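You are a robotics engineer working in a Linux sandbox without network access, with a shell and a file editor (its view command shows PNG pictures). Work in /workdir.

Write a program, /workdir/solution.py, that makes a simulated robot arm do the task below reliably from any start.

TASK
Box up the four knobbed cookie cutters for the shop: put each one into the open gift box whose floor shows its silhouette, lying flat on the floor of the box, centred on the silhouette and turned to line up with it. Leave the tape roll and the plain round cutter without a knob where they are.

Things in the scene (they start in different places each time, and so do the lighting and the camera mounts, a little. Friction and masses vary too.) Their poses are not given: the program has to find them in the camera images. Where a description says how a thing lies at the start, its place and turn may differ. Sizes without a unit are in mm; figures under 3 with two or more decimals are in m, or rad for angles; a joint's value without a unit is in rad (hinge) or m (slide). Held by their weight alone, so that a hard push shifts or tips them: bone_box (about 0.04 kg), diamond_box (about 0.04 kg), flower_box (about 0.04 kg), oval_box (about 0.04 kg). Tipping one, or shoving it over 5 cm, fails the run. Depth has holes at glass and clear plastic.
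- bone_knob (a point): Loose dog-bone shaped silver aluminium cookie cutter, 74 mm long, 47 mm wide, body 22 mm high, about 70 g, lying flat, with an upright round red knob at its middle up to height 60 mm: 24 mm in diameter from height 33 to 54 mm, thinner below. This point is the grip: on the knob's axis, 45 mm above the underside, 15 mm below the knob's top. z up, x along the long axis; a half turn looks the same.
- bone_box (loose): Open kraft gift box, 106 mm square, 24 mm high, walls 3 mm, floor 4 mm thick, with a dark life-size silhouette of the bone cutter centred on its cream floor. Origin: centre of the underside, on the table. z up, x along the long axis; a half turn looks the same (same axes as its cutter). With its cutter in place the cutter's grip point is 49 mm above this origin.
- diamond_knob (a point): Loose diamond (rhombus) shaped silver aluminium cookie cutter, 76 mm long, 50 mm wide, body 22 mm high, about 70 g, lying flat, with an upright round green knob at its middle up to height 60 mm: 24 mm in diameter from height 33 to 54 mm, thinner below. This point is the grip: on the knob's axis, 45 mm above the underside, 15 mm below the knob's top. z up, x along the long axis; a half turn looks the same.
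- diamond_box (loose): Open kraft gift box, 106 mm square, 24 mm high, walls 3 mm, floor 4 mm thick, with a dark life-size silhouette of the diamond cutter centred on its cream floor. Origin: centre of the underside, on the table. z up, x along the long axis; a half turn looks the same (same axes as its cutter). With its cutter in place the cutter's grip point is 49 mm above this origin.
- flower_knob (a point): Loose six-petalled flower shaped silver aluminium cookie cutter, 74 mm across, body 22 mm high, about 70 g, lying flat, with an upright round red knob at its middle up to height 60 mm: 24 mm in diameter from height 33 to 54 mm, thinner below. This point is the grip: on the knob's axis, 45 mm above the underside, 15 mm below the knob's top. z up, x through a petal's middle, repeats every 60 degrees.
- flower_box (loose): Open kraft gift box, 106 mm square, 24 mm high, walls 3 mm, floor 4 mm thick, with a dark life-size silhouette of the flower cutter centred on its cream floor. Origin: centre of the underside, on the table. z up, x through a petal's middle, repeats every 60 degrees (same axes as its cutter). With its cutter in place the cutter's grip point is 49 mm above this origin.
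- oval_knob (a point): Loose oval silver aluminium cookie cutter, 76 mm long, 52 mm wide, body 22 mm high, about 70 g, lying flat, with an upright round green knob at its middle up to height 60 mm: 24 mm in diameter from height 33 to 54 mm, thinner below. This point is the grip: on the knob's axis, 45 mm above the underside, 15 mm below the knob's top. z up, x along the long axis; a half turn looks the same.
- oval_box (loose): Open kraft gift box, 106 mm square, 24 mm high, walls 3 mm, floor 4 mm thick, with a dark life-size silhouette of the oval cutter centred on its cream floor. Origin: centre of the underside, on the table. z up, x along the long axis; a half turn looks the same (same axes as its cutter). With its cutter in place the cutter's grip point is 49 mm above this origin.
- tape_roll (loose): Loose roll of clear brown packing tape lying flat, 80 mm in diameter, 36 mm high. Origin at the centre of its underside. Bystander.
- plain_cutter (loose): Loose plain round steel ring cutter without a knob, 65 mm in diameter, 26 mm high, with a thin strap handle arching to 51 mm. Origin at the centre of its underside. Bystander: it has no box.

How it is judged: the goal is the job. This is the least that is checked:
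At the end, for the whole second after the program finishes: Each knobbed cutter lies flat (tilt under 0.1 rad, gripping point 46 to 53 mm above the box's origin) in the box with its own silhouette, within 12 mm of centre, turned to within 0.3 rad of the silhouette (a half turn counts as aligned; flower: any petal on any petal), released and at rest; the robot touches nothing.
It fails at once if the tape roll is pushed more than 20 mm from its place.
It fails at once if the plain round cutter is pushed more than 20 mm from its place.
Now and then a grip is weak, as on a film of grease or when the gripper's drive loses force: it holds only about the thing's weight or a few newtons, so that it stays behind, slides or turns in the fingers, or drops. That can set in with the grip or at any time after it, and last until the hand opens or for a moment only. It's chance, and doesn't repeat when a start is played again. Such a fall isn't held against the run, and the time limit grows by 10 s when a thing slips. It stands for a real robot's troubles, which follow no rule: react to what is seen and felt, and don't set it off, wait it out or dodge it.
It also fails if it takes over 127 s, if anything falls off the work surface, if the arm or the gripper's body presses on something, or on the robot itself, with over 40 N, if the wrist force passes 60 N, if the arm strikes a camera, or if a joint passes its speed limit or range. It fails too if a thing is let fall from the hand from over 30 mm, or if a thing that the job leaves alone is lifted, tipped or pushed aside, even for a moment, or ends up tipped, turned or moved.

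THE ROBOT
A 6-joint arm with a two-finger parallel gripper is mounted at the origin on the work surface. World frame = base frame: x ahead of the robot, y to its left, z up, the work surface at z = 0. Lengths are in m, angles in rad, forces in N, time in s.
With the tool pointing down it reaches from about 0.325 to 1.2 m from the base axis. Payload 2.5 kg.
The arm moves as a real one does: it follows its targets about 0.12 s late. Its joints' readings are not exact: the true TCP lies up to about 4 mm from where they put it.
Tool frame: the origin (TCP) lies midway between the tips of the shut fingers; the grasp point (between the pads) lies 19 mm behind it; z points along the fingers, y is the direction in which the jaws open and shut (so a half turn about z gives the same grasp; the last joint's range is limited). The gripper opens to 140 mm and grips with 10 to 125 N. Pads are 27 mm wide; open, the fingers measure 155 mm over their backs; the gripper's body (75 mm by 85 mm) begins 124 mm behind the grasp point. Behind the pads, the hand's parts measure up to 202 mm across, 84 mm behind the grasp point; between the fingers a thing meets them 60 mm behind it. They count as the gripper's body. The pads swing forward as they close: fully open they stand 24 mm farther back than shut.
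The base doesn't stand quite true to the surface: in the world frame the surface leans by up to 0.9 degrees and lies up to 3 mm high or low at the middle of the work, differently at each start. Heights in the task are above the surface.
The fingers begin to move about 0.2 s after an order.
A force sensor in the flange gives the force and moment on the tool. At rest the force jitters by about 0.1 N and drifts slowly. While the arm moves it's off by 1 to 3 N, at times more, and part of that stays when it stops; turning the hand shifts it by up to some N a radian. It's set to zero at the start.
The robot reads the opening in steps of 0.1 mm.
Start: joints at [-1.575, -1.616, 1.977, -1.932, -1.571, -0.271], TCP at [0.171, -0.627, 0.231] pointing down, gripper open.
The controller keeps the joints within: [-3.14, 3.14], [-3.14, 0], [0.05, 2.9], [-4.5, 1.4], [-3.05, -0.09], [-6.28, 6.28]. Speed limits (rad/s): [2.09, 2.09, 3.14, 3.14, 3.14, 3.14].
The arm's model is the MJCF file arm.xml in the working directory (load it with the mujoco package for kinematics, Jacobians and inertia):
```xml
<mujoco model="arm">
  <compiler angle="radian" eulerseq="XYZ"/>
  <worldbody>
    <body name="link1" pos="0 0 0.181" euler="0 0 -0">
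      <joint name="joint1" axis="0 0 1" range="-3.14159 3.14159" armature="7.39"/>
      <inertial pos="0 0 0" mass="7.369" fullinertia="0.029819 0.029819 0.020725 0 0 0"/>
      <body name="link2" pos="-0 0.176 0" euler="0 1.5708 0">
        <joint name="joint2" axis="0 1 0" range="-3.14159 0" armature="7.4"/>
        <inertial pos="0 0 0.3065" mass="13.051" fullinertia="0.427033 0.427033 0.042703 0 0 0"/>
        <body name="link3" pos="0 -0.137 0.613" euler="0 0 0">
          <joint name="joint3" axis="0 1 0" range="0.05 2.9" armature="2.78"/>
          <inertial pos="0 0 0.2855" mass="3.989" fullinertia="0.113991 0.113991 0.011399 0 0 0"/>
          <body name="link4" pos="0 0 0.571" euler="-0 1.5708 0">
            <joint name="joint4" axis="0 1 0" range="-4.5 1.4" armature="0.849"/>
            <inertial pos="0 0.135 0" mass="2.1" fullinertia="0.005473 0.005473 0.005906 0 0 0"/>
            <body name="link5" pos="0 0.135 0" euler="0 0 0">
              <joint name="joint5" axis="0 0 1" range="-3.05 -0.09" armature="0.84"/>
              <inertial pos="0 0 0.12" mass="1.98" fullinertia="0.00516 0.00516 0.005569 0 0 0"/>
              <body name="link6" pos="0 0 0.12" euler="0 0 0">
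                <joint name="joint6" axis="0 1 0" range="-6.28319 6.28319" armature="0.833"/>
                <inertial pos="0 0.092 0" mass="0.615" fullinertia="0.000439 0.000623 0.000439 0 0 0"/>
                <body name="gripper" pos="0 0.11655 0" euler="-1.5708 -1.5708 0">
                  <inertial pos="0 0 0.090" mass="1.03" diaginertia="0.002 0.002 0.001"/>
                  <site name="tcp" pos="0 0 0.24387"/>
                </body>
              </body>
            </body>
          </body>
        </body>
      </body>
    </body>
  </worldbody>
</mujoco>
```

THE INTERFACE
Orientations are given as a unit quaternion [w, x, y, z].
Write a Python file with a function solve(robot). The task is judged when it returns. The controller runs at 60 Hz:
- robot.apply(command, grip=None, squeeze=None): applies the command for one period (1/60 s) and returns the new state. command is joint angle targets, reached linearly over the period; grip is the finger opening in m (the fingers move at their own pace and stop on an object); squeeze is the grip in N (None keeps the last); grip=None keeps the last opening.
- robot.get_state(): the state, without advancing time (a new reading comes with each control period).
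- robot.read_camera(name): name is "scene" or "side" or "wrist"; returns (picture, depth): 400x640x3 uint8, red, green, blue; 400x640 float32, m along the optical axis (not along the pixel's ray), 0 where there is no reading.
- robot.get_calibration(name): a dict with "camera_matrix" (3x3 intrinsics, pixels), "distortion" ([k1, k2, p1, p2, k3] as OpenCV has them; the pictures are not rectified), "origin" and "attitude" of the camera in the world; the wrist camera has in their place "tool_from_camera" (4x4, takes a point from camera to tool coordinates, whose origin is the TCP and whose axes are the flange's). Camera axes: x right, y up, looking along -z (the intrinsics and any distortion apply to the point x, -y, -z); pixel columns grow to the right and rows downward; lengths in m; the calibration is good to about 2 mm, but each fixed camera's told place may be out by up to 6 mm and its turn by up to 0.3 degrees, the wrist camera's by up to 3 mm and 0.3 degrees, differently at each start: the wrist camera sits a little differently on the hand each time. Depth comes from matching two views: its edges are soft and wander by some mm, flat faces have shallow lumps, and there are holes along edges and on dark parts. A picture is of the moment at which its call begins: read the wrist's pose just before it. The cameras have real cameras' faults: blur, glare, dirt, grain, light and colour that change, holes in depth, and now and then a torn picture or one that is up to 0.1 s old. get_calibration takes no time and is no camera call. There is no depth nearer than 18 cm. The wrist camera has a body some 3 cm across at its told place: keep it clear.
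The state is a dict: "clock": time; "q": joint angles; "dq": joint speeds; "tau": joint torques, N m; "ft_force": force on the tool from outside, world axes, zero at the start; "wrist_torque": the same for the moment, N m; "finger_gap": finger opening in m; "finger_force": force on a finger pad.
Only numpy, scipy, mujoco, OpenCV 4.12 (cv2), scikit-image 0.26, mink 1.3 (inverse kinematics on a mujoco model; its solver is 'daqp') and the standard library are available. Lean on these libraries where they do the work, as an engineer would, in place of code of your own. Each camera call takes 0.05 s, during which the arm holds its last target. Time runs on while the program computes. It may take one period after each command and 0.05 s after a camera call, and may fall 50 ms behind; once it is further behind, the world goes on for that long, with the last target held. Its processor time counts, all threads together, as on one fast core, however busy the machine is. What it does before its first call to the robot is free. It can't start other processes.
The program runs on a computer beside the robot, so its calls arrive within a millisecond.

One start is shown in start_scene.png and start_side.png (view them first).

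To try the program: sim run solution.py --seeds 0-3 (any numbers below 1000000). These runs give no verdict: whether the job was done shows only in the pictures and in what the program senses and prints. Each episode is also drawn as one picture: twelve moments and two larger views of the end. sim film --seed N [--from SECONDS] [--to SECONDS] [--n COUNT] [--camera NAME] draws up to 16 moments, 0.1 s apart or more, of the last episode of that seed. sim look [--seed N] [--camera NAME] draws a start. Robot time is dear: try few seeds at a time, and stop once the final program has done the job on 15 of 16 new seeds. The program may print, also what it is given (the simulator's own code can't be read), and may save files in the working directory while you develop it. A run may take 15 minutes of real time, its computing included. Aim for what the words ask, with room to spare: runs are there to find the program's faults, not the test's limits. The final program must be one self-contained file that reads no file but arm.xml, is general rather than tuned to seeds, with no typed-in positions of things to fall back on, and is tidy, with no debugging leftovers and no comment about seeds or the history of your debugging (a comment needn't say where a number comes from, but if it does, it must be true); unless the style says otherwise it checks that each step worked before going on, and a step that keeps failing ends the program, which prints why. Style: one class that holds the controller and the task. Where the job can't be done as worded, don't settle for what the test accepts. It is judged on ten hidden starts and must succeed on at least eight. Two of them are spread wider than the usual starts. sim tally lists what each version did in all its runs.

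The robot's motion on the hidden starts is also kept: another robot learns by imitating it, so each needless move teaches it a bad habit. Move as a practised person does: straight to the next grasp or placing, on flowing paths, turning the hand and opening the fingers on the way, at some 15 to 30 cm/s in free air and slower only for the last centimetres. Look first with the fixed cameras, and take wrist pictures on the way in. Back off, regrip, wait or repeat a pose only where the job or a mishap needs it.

View /workdir/start_scene.png

View /workdir/start_side.png

```bash
cd /workdir; ls -la; sim --help; nproc; python -V
```

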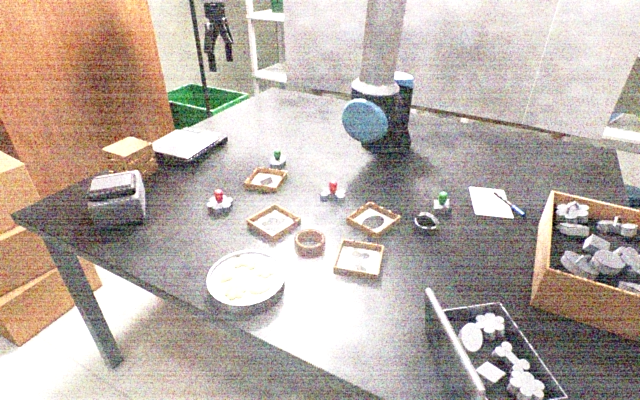

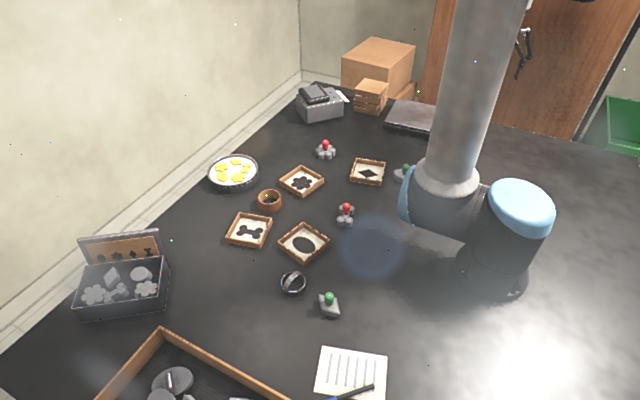

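```text
total 812
drwxr-xr-x  3 agent agent   4096 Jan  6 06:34 .
drwxr-xr-x 23 root  root    4096 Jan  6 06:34 ..
-rw-r--r--  1 agent agent   1916 Jan  1  1970 arm.xml
drwxr-xr-x  2 agent agent   4096 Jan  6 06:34 pics
-rw-r--r--  1 agent agent 525441 Jan  1  1970 start_scene.png
-rw-r--r--  1 agent agent 282988 Jan  1  1970 start_side.png
usage: sim [-h] {run,look,film,tally} ...

positional arguments:
  {run,look,film,tally}

options:
  -h, --help            show this help message and exit
4
Python 3.13.15
```

```bash
cd /workdir; for c in run look film tally; do sim $c --help; done; ls pics
mkdir -p data
cat > grab.py <<'E'
import numpy as np, pickle, time, os
def solve(robot):
    d={'state':robot.get_state()}
    for n in ('scene','side','wrist'):
        d[n]=dict(cal=robot.get_calibration(n),ims=[robot.read_camera(n) for _ in range(3)])
    print(d['state'],[d[n]['cal'] for n in ('scene','side','wrist')])
    pickle.dump(d,open('data/g_%d.pkl'%time.time_ns(),'wb'))
E
sim run grab.py --seeds 0-0; ls data pics
```

```text
usage: sim run [-h] [--seeds SEEDS] [--film] program

positional arguments:
  program

options:
  -h, --help     show this help message and exit
  --seeds SEEDS
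  --film
usage: sim look [-h] [--seed SEED] [--camera CAMERA]

options:
  -h, --help       show this help message and exit
  --seed SEED
  --camera CAMERA
usage: sim film [-h] [--seed SEED] [--from START] [--to STOP] [--n N]
                [--camera CAMERA]

options:
  -h, --help       show this help message and exit
  --seed SEED
  --from START
  --to STOP
  --n N
  --camera CAMERA
usage: sim tally [-h] [program]

positional arguments:
  program

options:
  -h, --help  show this help message and exit
seed 0: ran (1.75 s)
  peaks (forces smoothed over 0.04 s; joint_speed as a share of its limit): {'wrist_N': 0.03, 'joint_speed': 0.0}
  printed:
    {'clock': 0.0, 'q': array([-1.57500328, -1.61630162,  1.97740613, -1.93189892, -1.57080005,
           -0.27100835]), 'dq': array([ 1.36289697e-03, -7.02695183e-04, -2.38028308e-03, -1.08380474e-03,
           -1.84165338e-03, -9.10678528e-05]), 'tau': array([-2.50289698e-01, -3.93712271e+01, -4.48183678e+01, -4.29531441e+00,
           -2.07619612e-03,  3.85148304e-03]), 'ft_force': array([0., 0., 0.]), 'wrist_torque': array([-8.81356897e-05, -1.24009731e-03,  7.50147761e-04]), 'finger_force': 0.0, 'finger_gap': 0.139955} [{'camera_matrix': array([[391.58,   0.  , 319.92],
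           [  0.  , 391.13, 198.51],
           [  0.  ,   0.  ,   1.  ]]), 'distortion': array([-0.05389,  0.05909, -0.00084,  0.00067, -0.01916]), 'origin': array([1.30822802, 0.43796962, 0.67260247]), 'attitude': array([0.45285946, 0.2437551 , 0.39297765, 0.76227969])}, {'camera_matrix': array([[390.11,   0.  , 318.37],
           [  0.  , 389.63, 201.48],
           [  0.  ,   0.  ,   1.  ]]), 'distortion': array([-5.351e-02,  6.217e-02,  3.000e-05,  8.800e-04, -2.040e-02]), 'origin': array([0.11483491, 0.7667664 , 0.85483133]), 'attitude': array([-0.23745246, -0.0983071 ,  0.38819687,  0.88501708])}, {'camera_matrix': array([[393.79,   0.  , 323.54],
           [  0.  , 393.35, 202.65],
           [  0.  ,   0.  ,   1.  ]]), 'distortion': array([-5.146e-02,  5.475e-02, -4.000e-05,  1.700e-04, -1.769e-02]), 'tool_from_camera': array([[-1.34543609e-03,  9.69035949e-01,  2.46916017e-01,
             8.33219683e-02],
           [ 9.99999095e-01,  1.30978366e-03,  3.08636975e-04,
             1.94496641e-02],
           [-2.43262416e-05,  2.46916209e-01, -9.69036834e-01,
            -2.24008709e-01],
           [ 0.00000000e+00,  0.00000000e+00,  0.00000000e+00,
             1.00000000e+00]])}]
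1 run
data:
g_1799217288075157556.pkl

pics:
```

```bash
cd /workdir; sed -i '/print/d' grab.py; sim run grab.py --seeds 1-9 | grep seed; ls data
cat > view.py <<'E'
import numpy as np,cv2,pickle,glob
from scipy.spatial.transform import Rotation as R
fs=sorted(glob.glob('data/g_*.pkl'))
def ortho(im,cal,z=0.005,res=0.001):
    xs=np.arange(0.2,1.0,res);ys=np.arange(-0.5,0.5,res)
    X,Y=np.meshgrid(xs,ys,indexing='ij')
    P=np.stack([X,Y,np.full_like(X,z)],-1).reshape(-1,3)
    q=cal['attitude'];Rm=R.from_quat(q,scalar_first=True).as_matrix()
    c=(P-cal['origin'])@Rm*[1,-1,-1]
    uv=cv2.projectPoints(c,np.zeros(3),np.zeros(3),cal['camera_matrix'],cal['distortion'])[0].reshape(*X.shape,2).astype('f4')
    return cv2.remap(im,uv[...,0],uv[...,1],cv2.INTER_CUBIC)
rows=[]
for f in fs:
    d=pickle.load(open(f,'rb'))
    rows.append(np.hstack([d[n]['ims'][0][0] for n in('scene','side')]))
    print(d['scene']['cal']['origin'],d['side']['cal']['origin'],d['state']['q'])
cv2.imwrite('a.png',np.vstack(rows[:5])[...,::-1]);cv2.imwrite('b.png',np.vstack(rows[5:])[...,::-1])
d=pickle.load(open(fs[0],'rb'))
o=[]
for n in ('scene','side','wrist'):
    im,dp=d[n]['ims'][0]
    o.append(np.hstack([im[...,::-1],cv2.applyColorMap((np.clip(dp/(1.8 if n!='wrist' else .6),0,1)*255).astype('u1'),cv2.COLORMAP_TURBO)]))
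cv2.imwrite('c.png',np.vstack(o))
E
python view.py
```

View /workdir/a.png

View /workdir/b.png

View /workdir/c.png

```text
seed 1: ran (1.75 s)
seed 2: ran (1.75 s)
seed 3: ran (1.75 s)
seed 4: ran (1.75 s)
seed 5: ran (1.75 s)
seed 6: ran (1.75 s)
seed 7: ran (1.75 s)
seed 8: ran (1.75 s)
seed 9: ran (1.75 s)
g_1799217288075157556.pkl
g_1799217320317579520.pkl
g_1799217321988201867.pkl
g_1799217322650469577.pkl
g_1799217323751761517.pkl
g_1799217334442491190.pkl
g_1799217336474903445.pkl
g_1799217337961572118.pkl
g_1799217339536296186.pkl
g_1799217347479058139.pkl
[1.30822802 0.43796962 0.67260247] [0.11483491 0.7667664  0.85483133] [-1.57500328 -1.61630162  1.97740613 -1.93189892 -1.57080005 -0.27100835]
[1.31676934 0.43144274 0.66493518] [0.08159846 0.79408863 0.84094222] [-1.5749978  -1.61629854  1.97739925 -1.93189962 -1.57079352 -0.27100021]
[1.31857436 0.42266883 0.61804993] [0.12489544 0.78891462 0.86455563] [-1.57499924 -1.61629794  1.97740079 -1.93190295 -1.5707988  -0.27099791]
[1.32562444 0.4429079  0.65832221] [0.10812438 0.78292748 0.88823544] [-1.57499392 -1.6162978   1.97740313 -1.93189916 -1.5708034  -0.27099473]
[1.32989296 0.46109514 0.64813762] [0.13755363 0.76338559 0.87928786] [-1.57499843 -1.61629779  1.97740197 -1.93189617 -1.5707982  -0.27100046]
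[1.31456071 0.42293077 0.65662894] [0.09745114 0.77368143 0.87466882] [-1.57499748 -1.61630207  1.97740096 -1.93190566 -1.57079736 -0.27100537]
[1.29783623 0.41866743 0.63929295] [0.09006393 0.7590188  0.87361911] [-1.57500218 -1.61629764  1.97740001 -1.93190733 -1.57079799 -0.27100415]
[1.31673967 0.43605753 0.65429376] [0.12400268 0.77218482 0.86780771] [-1.57500366 -1.61630267  1.97740085 -1.93190125 -1.57080449 -0.2709954 ]
[1.34460627 0.44356708 0.62226396] [0.13383641 0.77663421 0.88530683] [-1.574999   -1.61630044  1.97739363 -1.93189665 -1.57079533 -0.27099426]
[1.32197694 0.45399411 0.62835333] [0.1364812  0.79505715 0.86761352] [-1.57499421 -1.61630362  1.97740721 -1.93189183 -1.57080442 -0.27099729]
```

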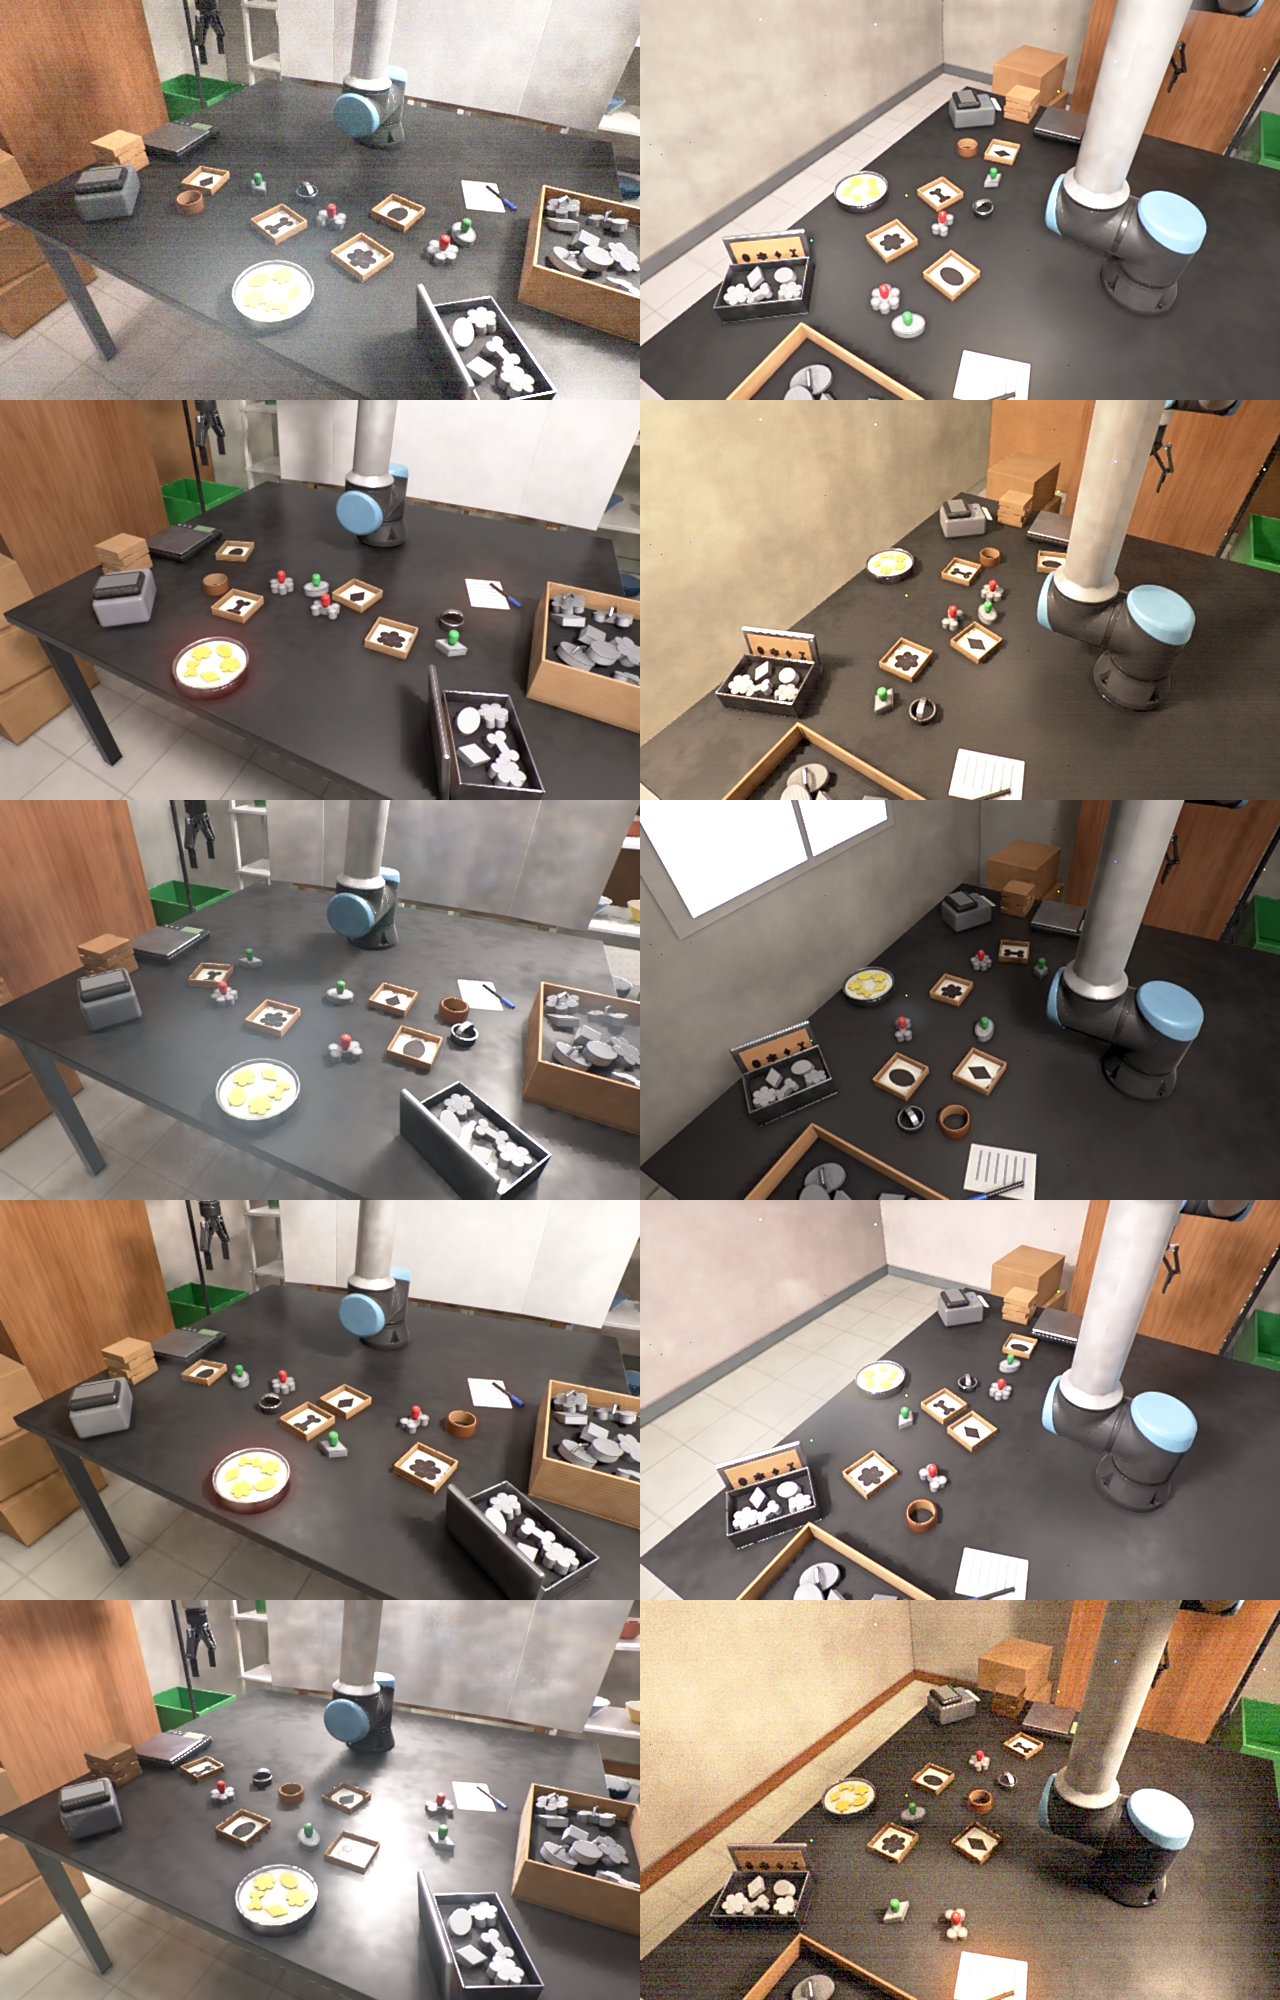

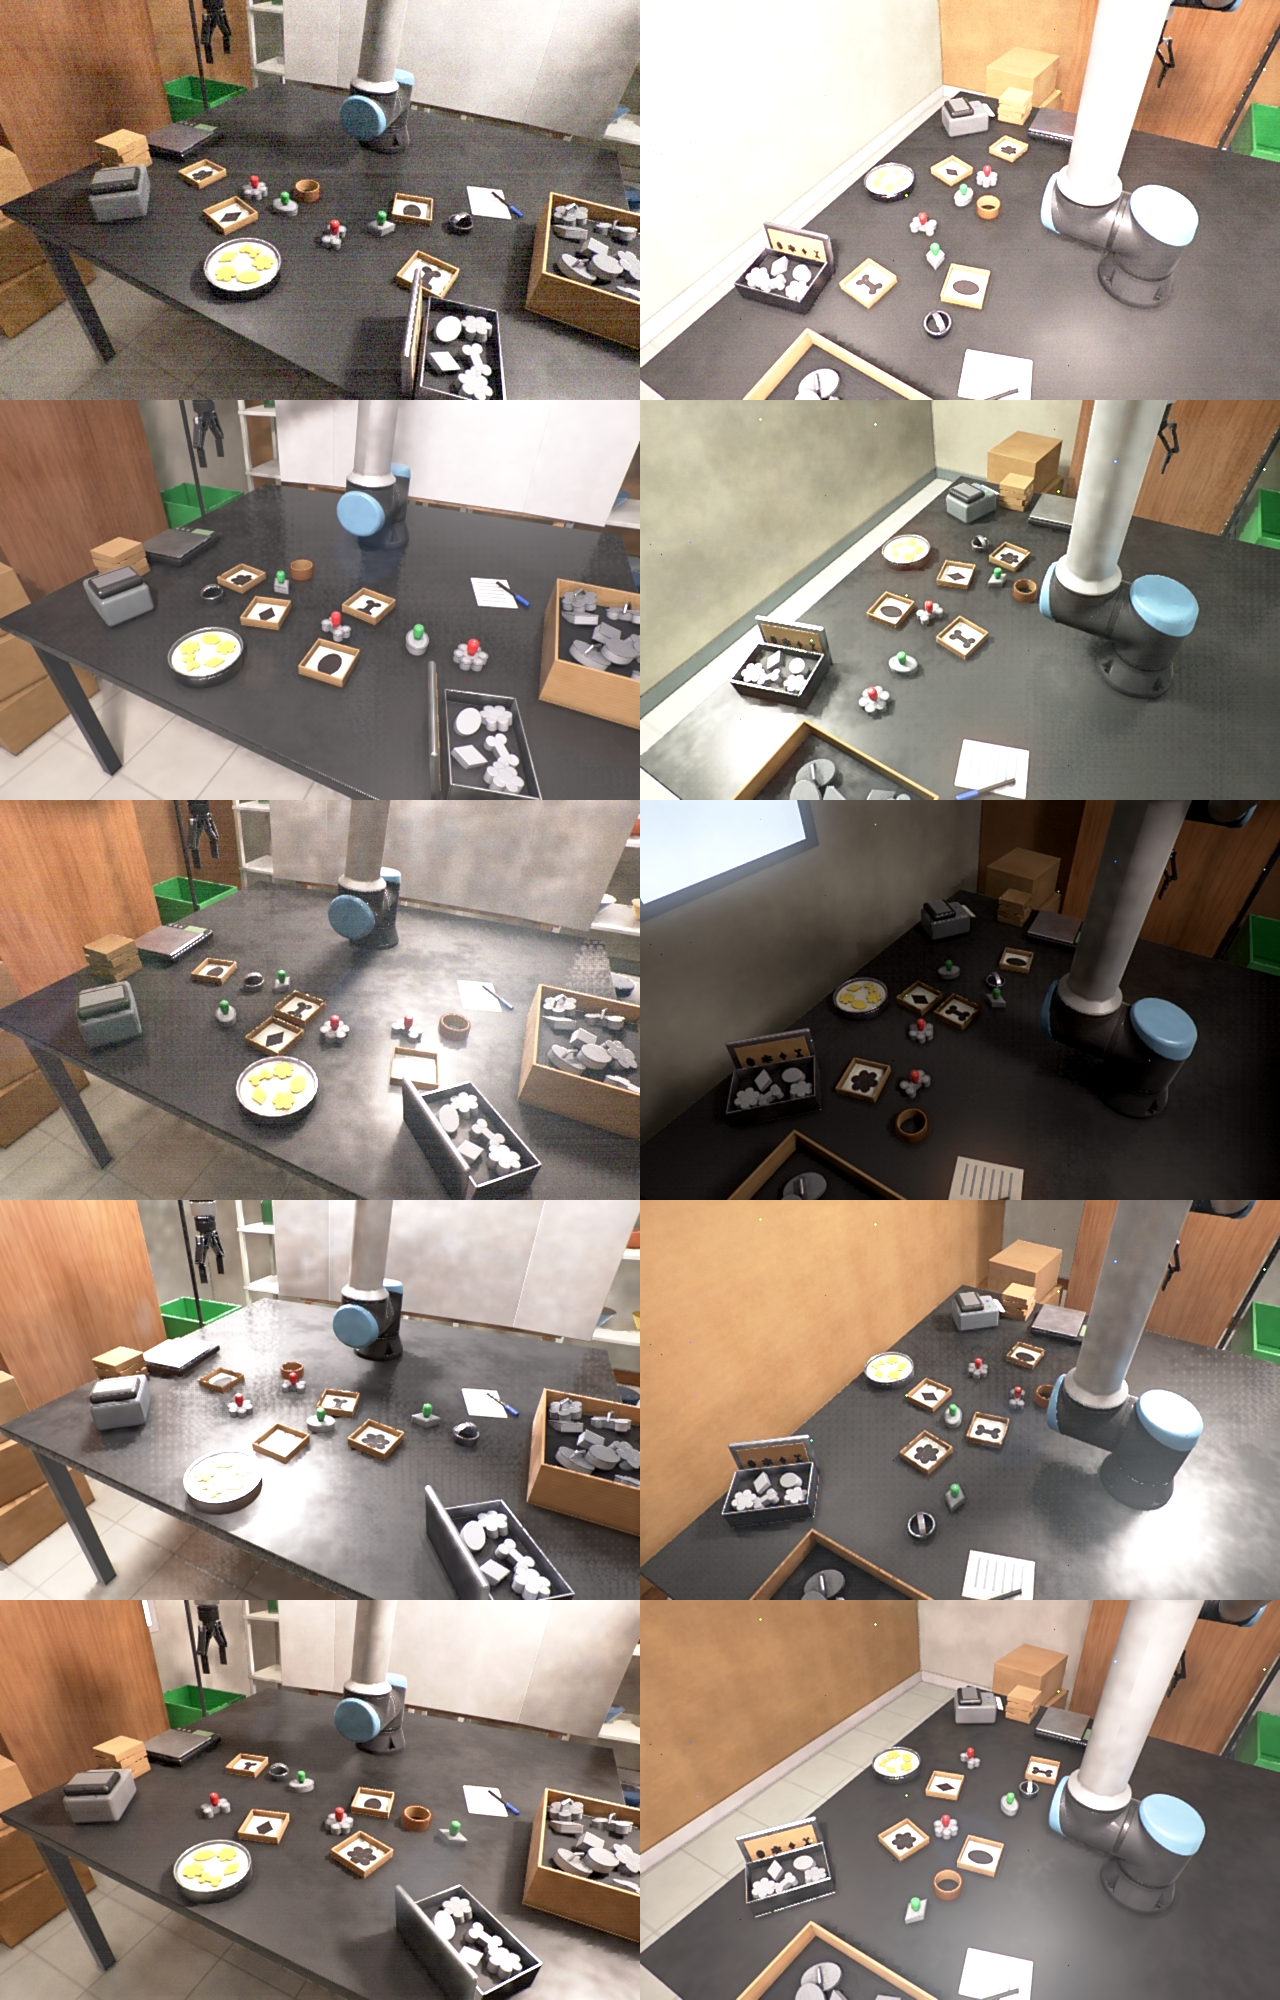

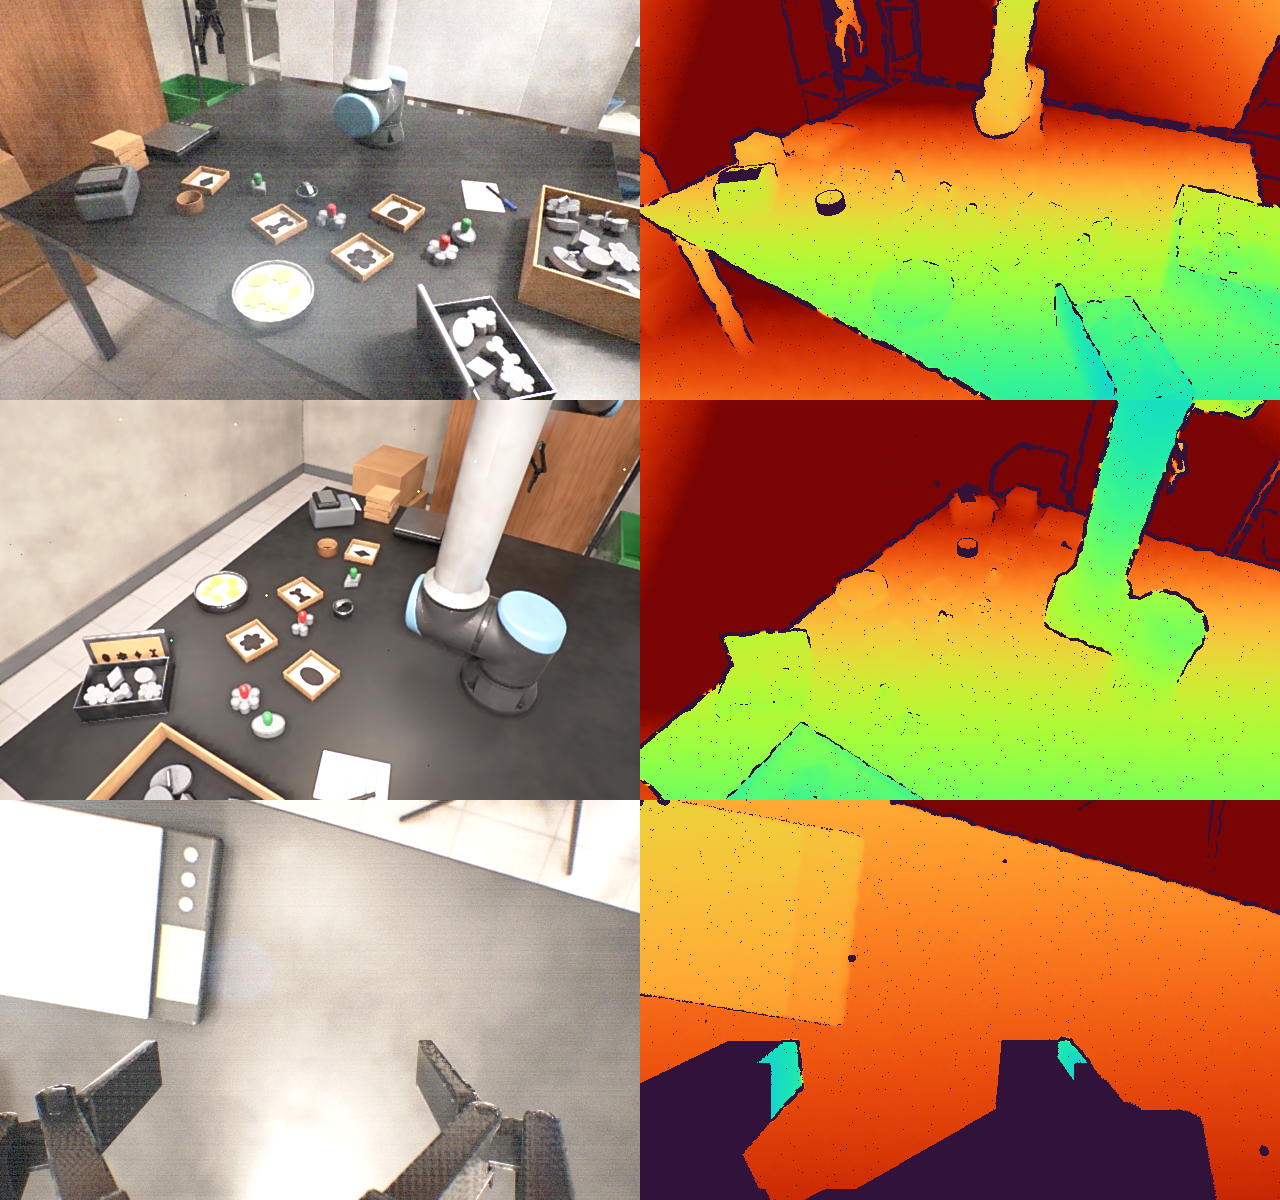

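```bash
cd /workdir; cat > v2.py <<'E'
import numpy as np,cv2,pickle,glob
from scipy.spatial.transform import Rotation as R
from scipy import ndimage as ni
fs=sorted(glob.glob('data/g_*.pkl'))
def cloud(dp,cal):
    v,u=np.mgrid[:400,:640]
    n=cv2.undistortPoints(np.stack([u,v],-1).reshape(-1,1,2).astype('f4'),cal['camera_matrix'],cal['distortion']).reshape(400,640,2)
    Rm=R.from_quat(cal['attitude'],scalar_first=True).as_matrix()
    return np.dstack([n[...,0]*dp,-n[...,1]*dp,-dp])@Rm.T+cal['origin']
rows=[]
for f in fs[:4]:
    d=pickle.load(open(f,'rb'));r=[]
    for n in ('scene','side'):
        im,dp=d[n]['ims'][0];P=cloud(dp,d[n]['cal'])
        m=(dp>0)&(P[...,0]>.25)&(P[...,0]<.9)&(abs(P[...,1])<.45)&(abs(P[...,2])<.02)
        for t in (.01,.005,.004):
            A=np.c_[P[m][:,:2],np.ones(m.sum())];c=np.linalg.lstsq(A,P[m][:,2],rcond=None)[0]
            h=P[...,2]-P[...,:2]@c[:2]-c[2];m&=abs(h)<t
        print(n,c.round(4),h[m].std())
        hh=cv2.applyColorMap((np.clip((h+.01)/.075,0,1)*255).astype('u1'),cv2.COLORMAP_TURBO);hh[dp==0]=0
        sl=(slice(130,310),slice(150,510)) if n=='scene' else (slice(120,350),slice(140,440))
        r.append(cv2.resize(hh[sl],None,fx=450/hh[sl].shape[0],fy=450/hh[sl].shape[0],interpolation=0))
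    rows.append(np.hstack(r))
cv2.imwrite('a.png',np.vstack(rows))
E
python v2.py
```

View /workdir/a.png

```text
scene [-0.0059  0.0115  0.012 ] 0.0018936204553126666
side [-0.0043  0.0104 -0.0015] 0.001989647911887279
scene [ 0.0145  0.0021 -0.0116] 0.001838882391525083
side [ 0.0149 -0.0011 -0.0083] 0.0020003274888276933
scene [-0.0143  0.0024 -0.0003] 0.0017811044309036198
side [-0.0161 -0.0021 -0.0014] 0.0019805548154842346
scene [ 0.002   0.0162 -0.0071] 0.001866960124225763
side [ 0.0077  0.0121 -0.0092] 0.001983867198049658
```

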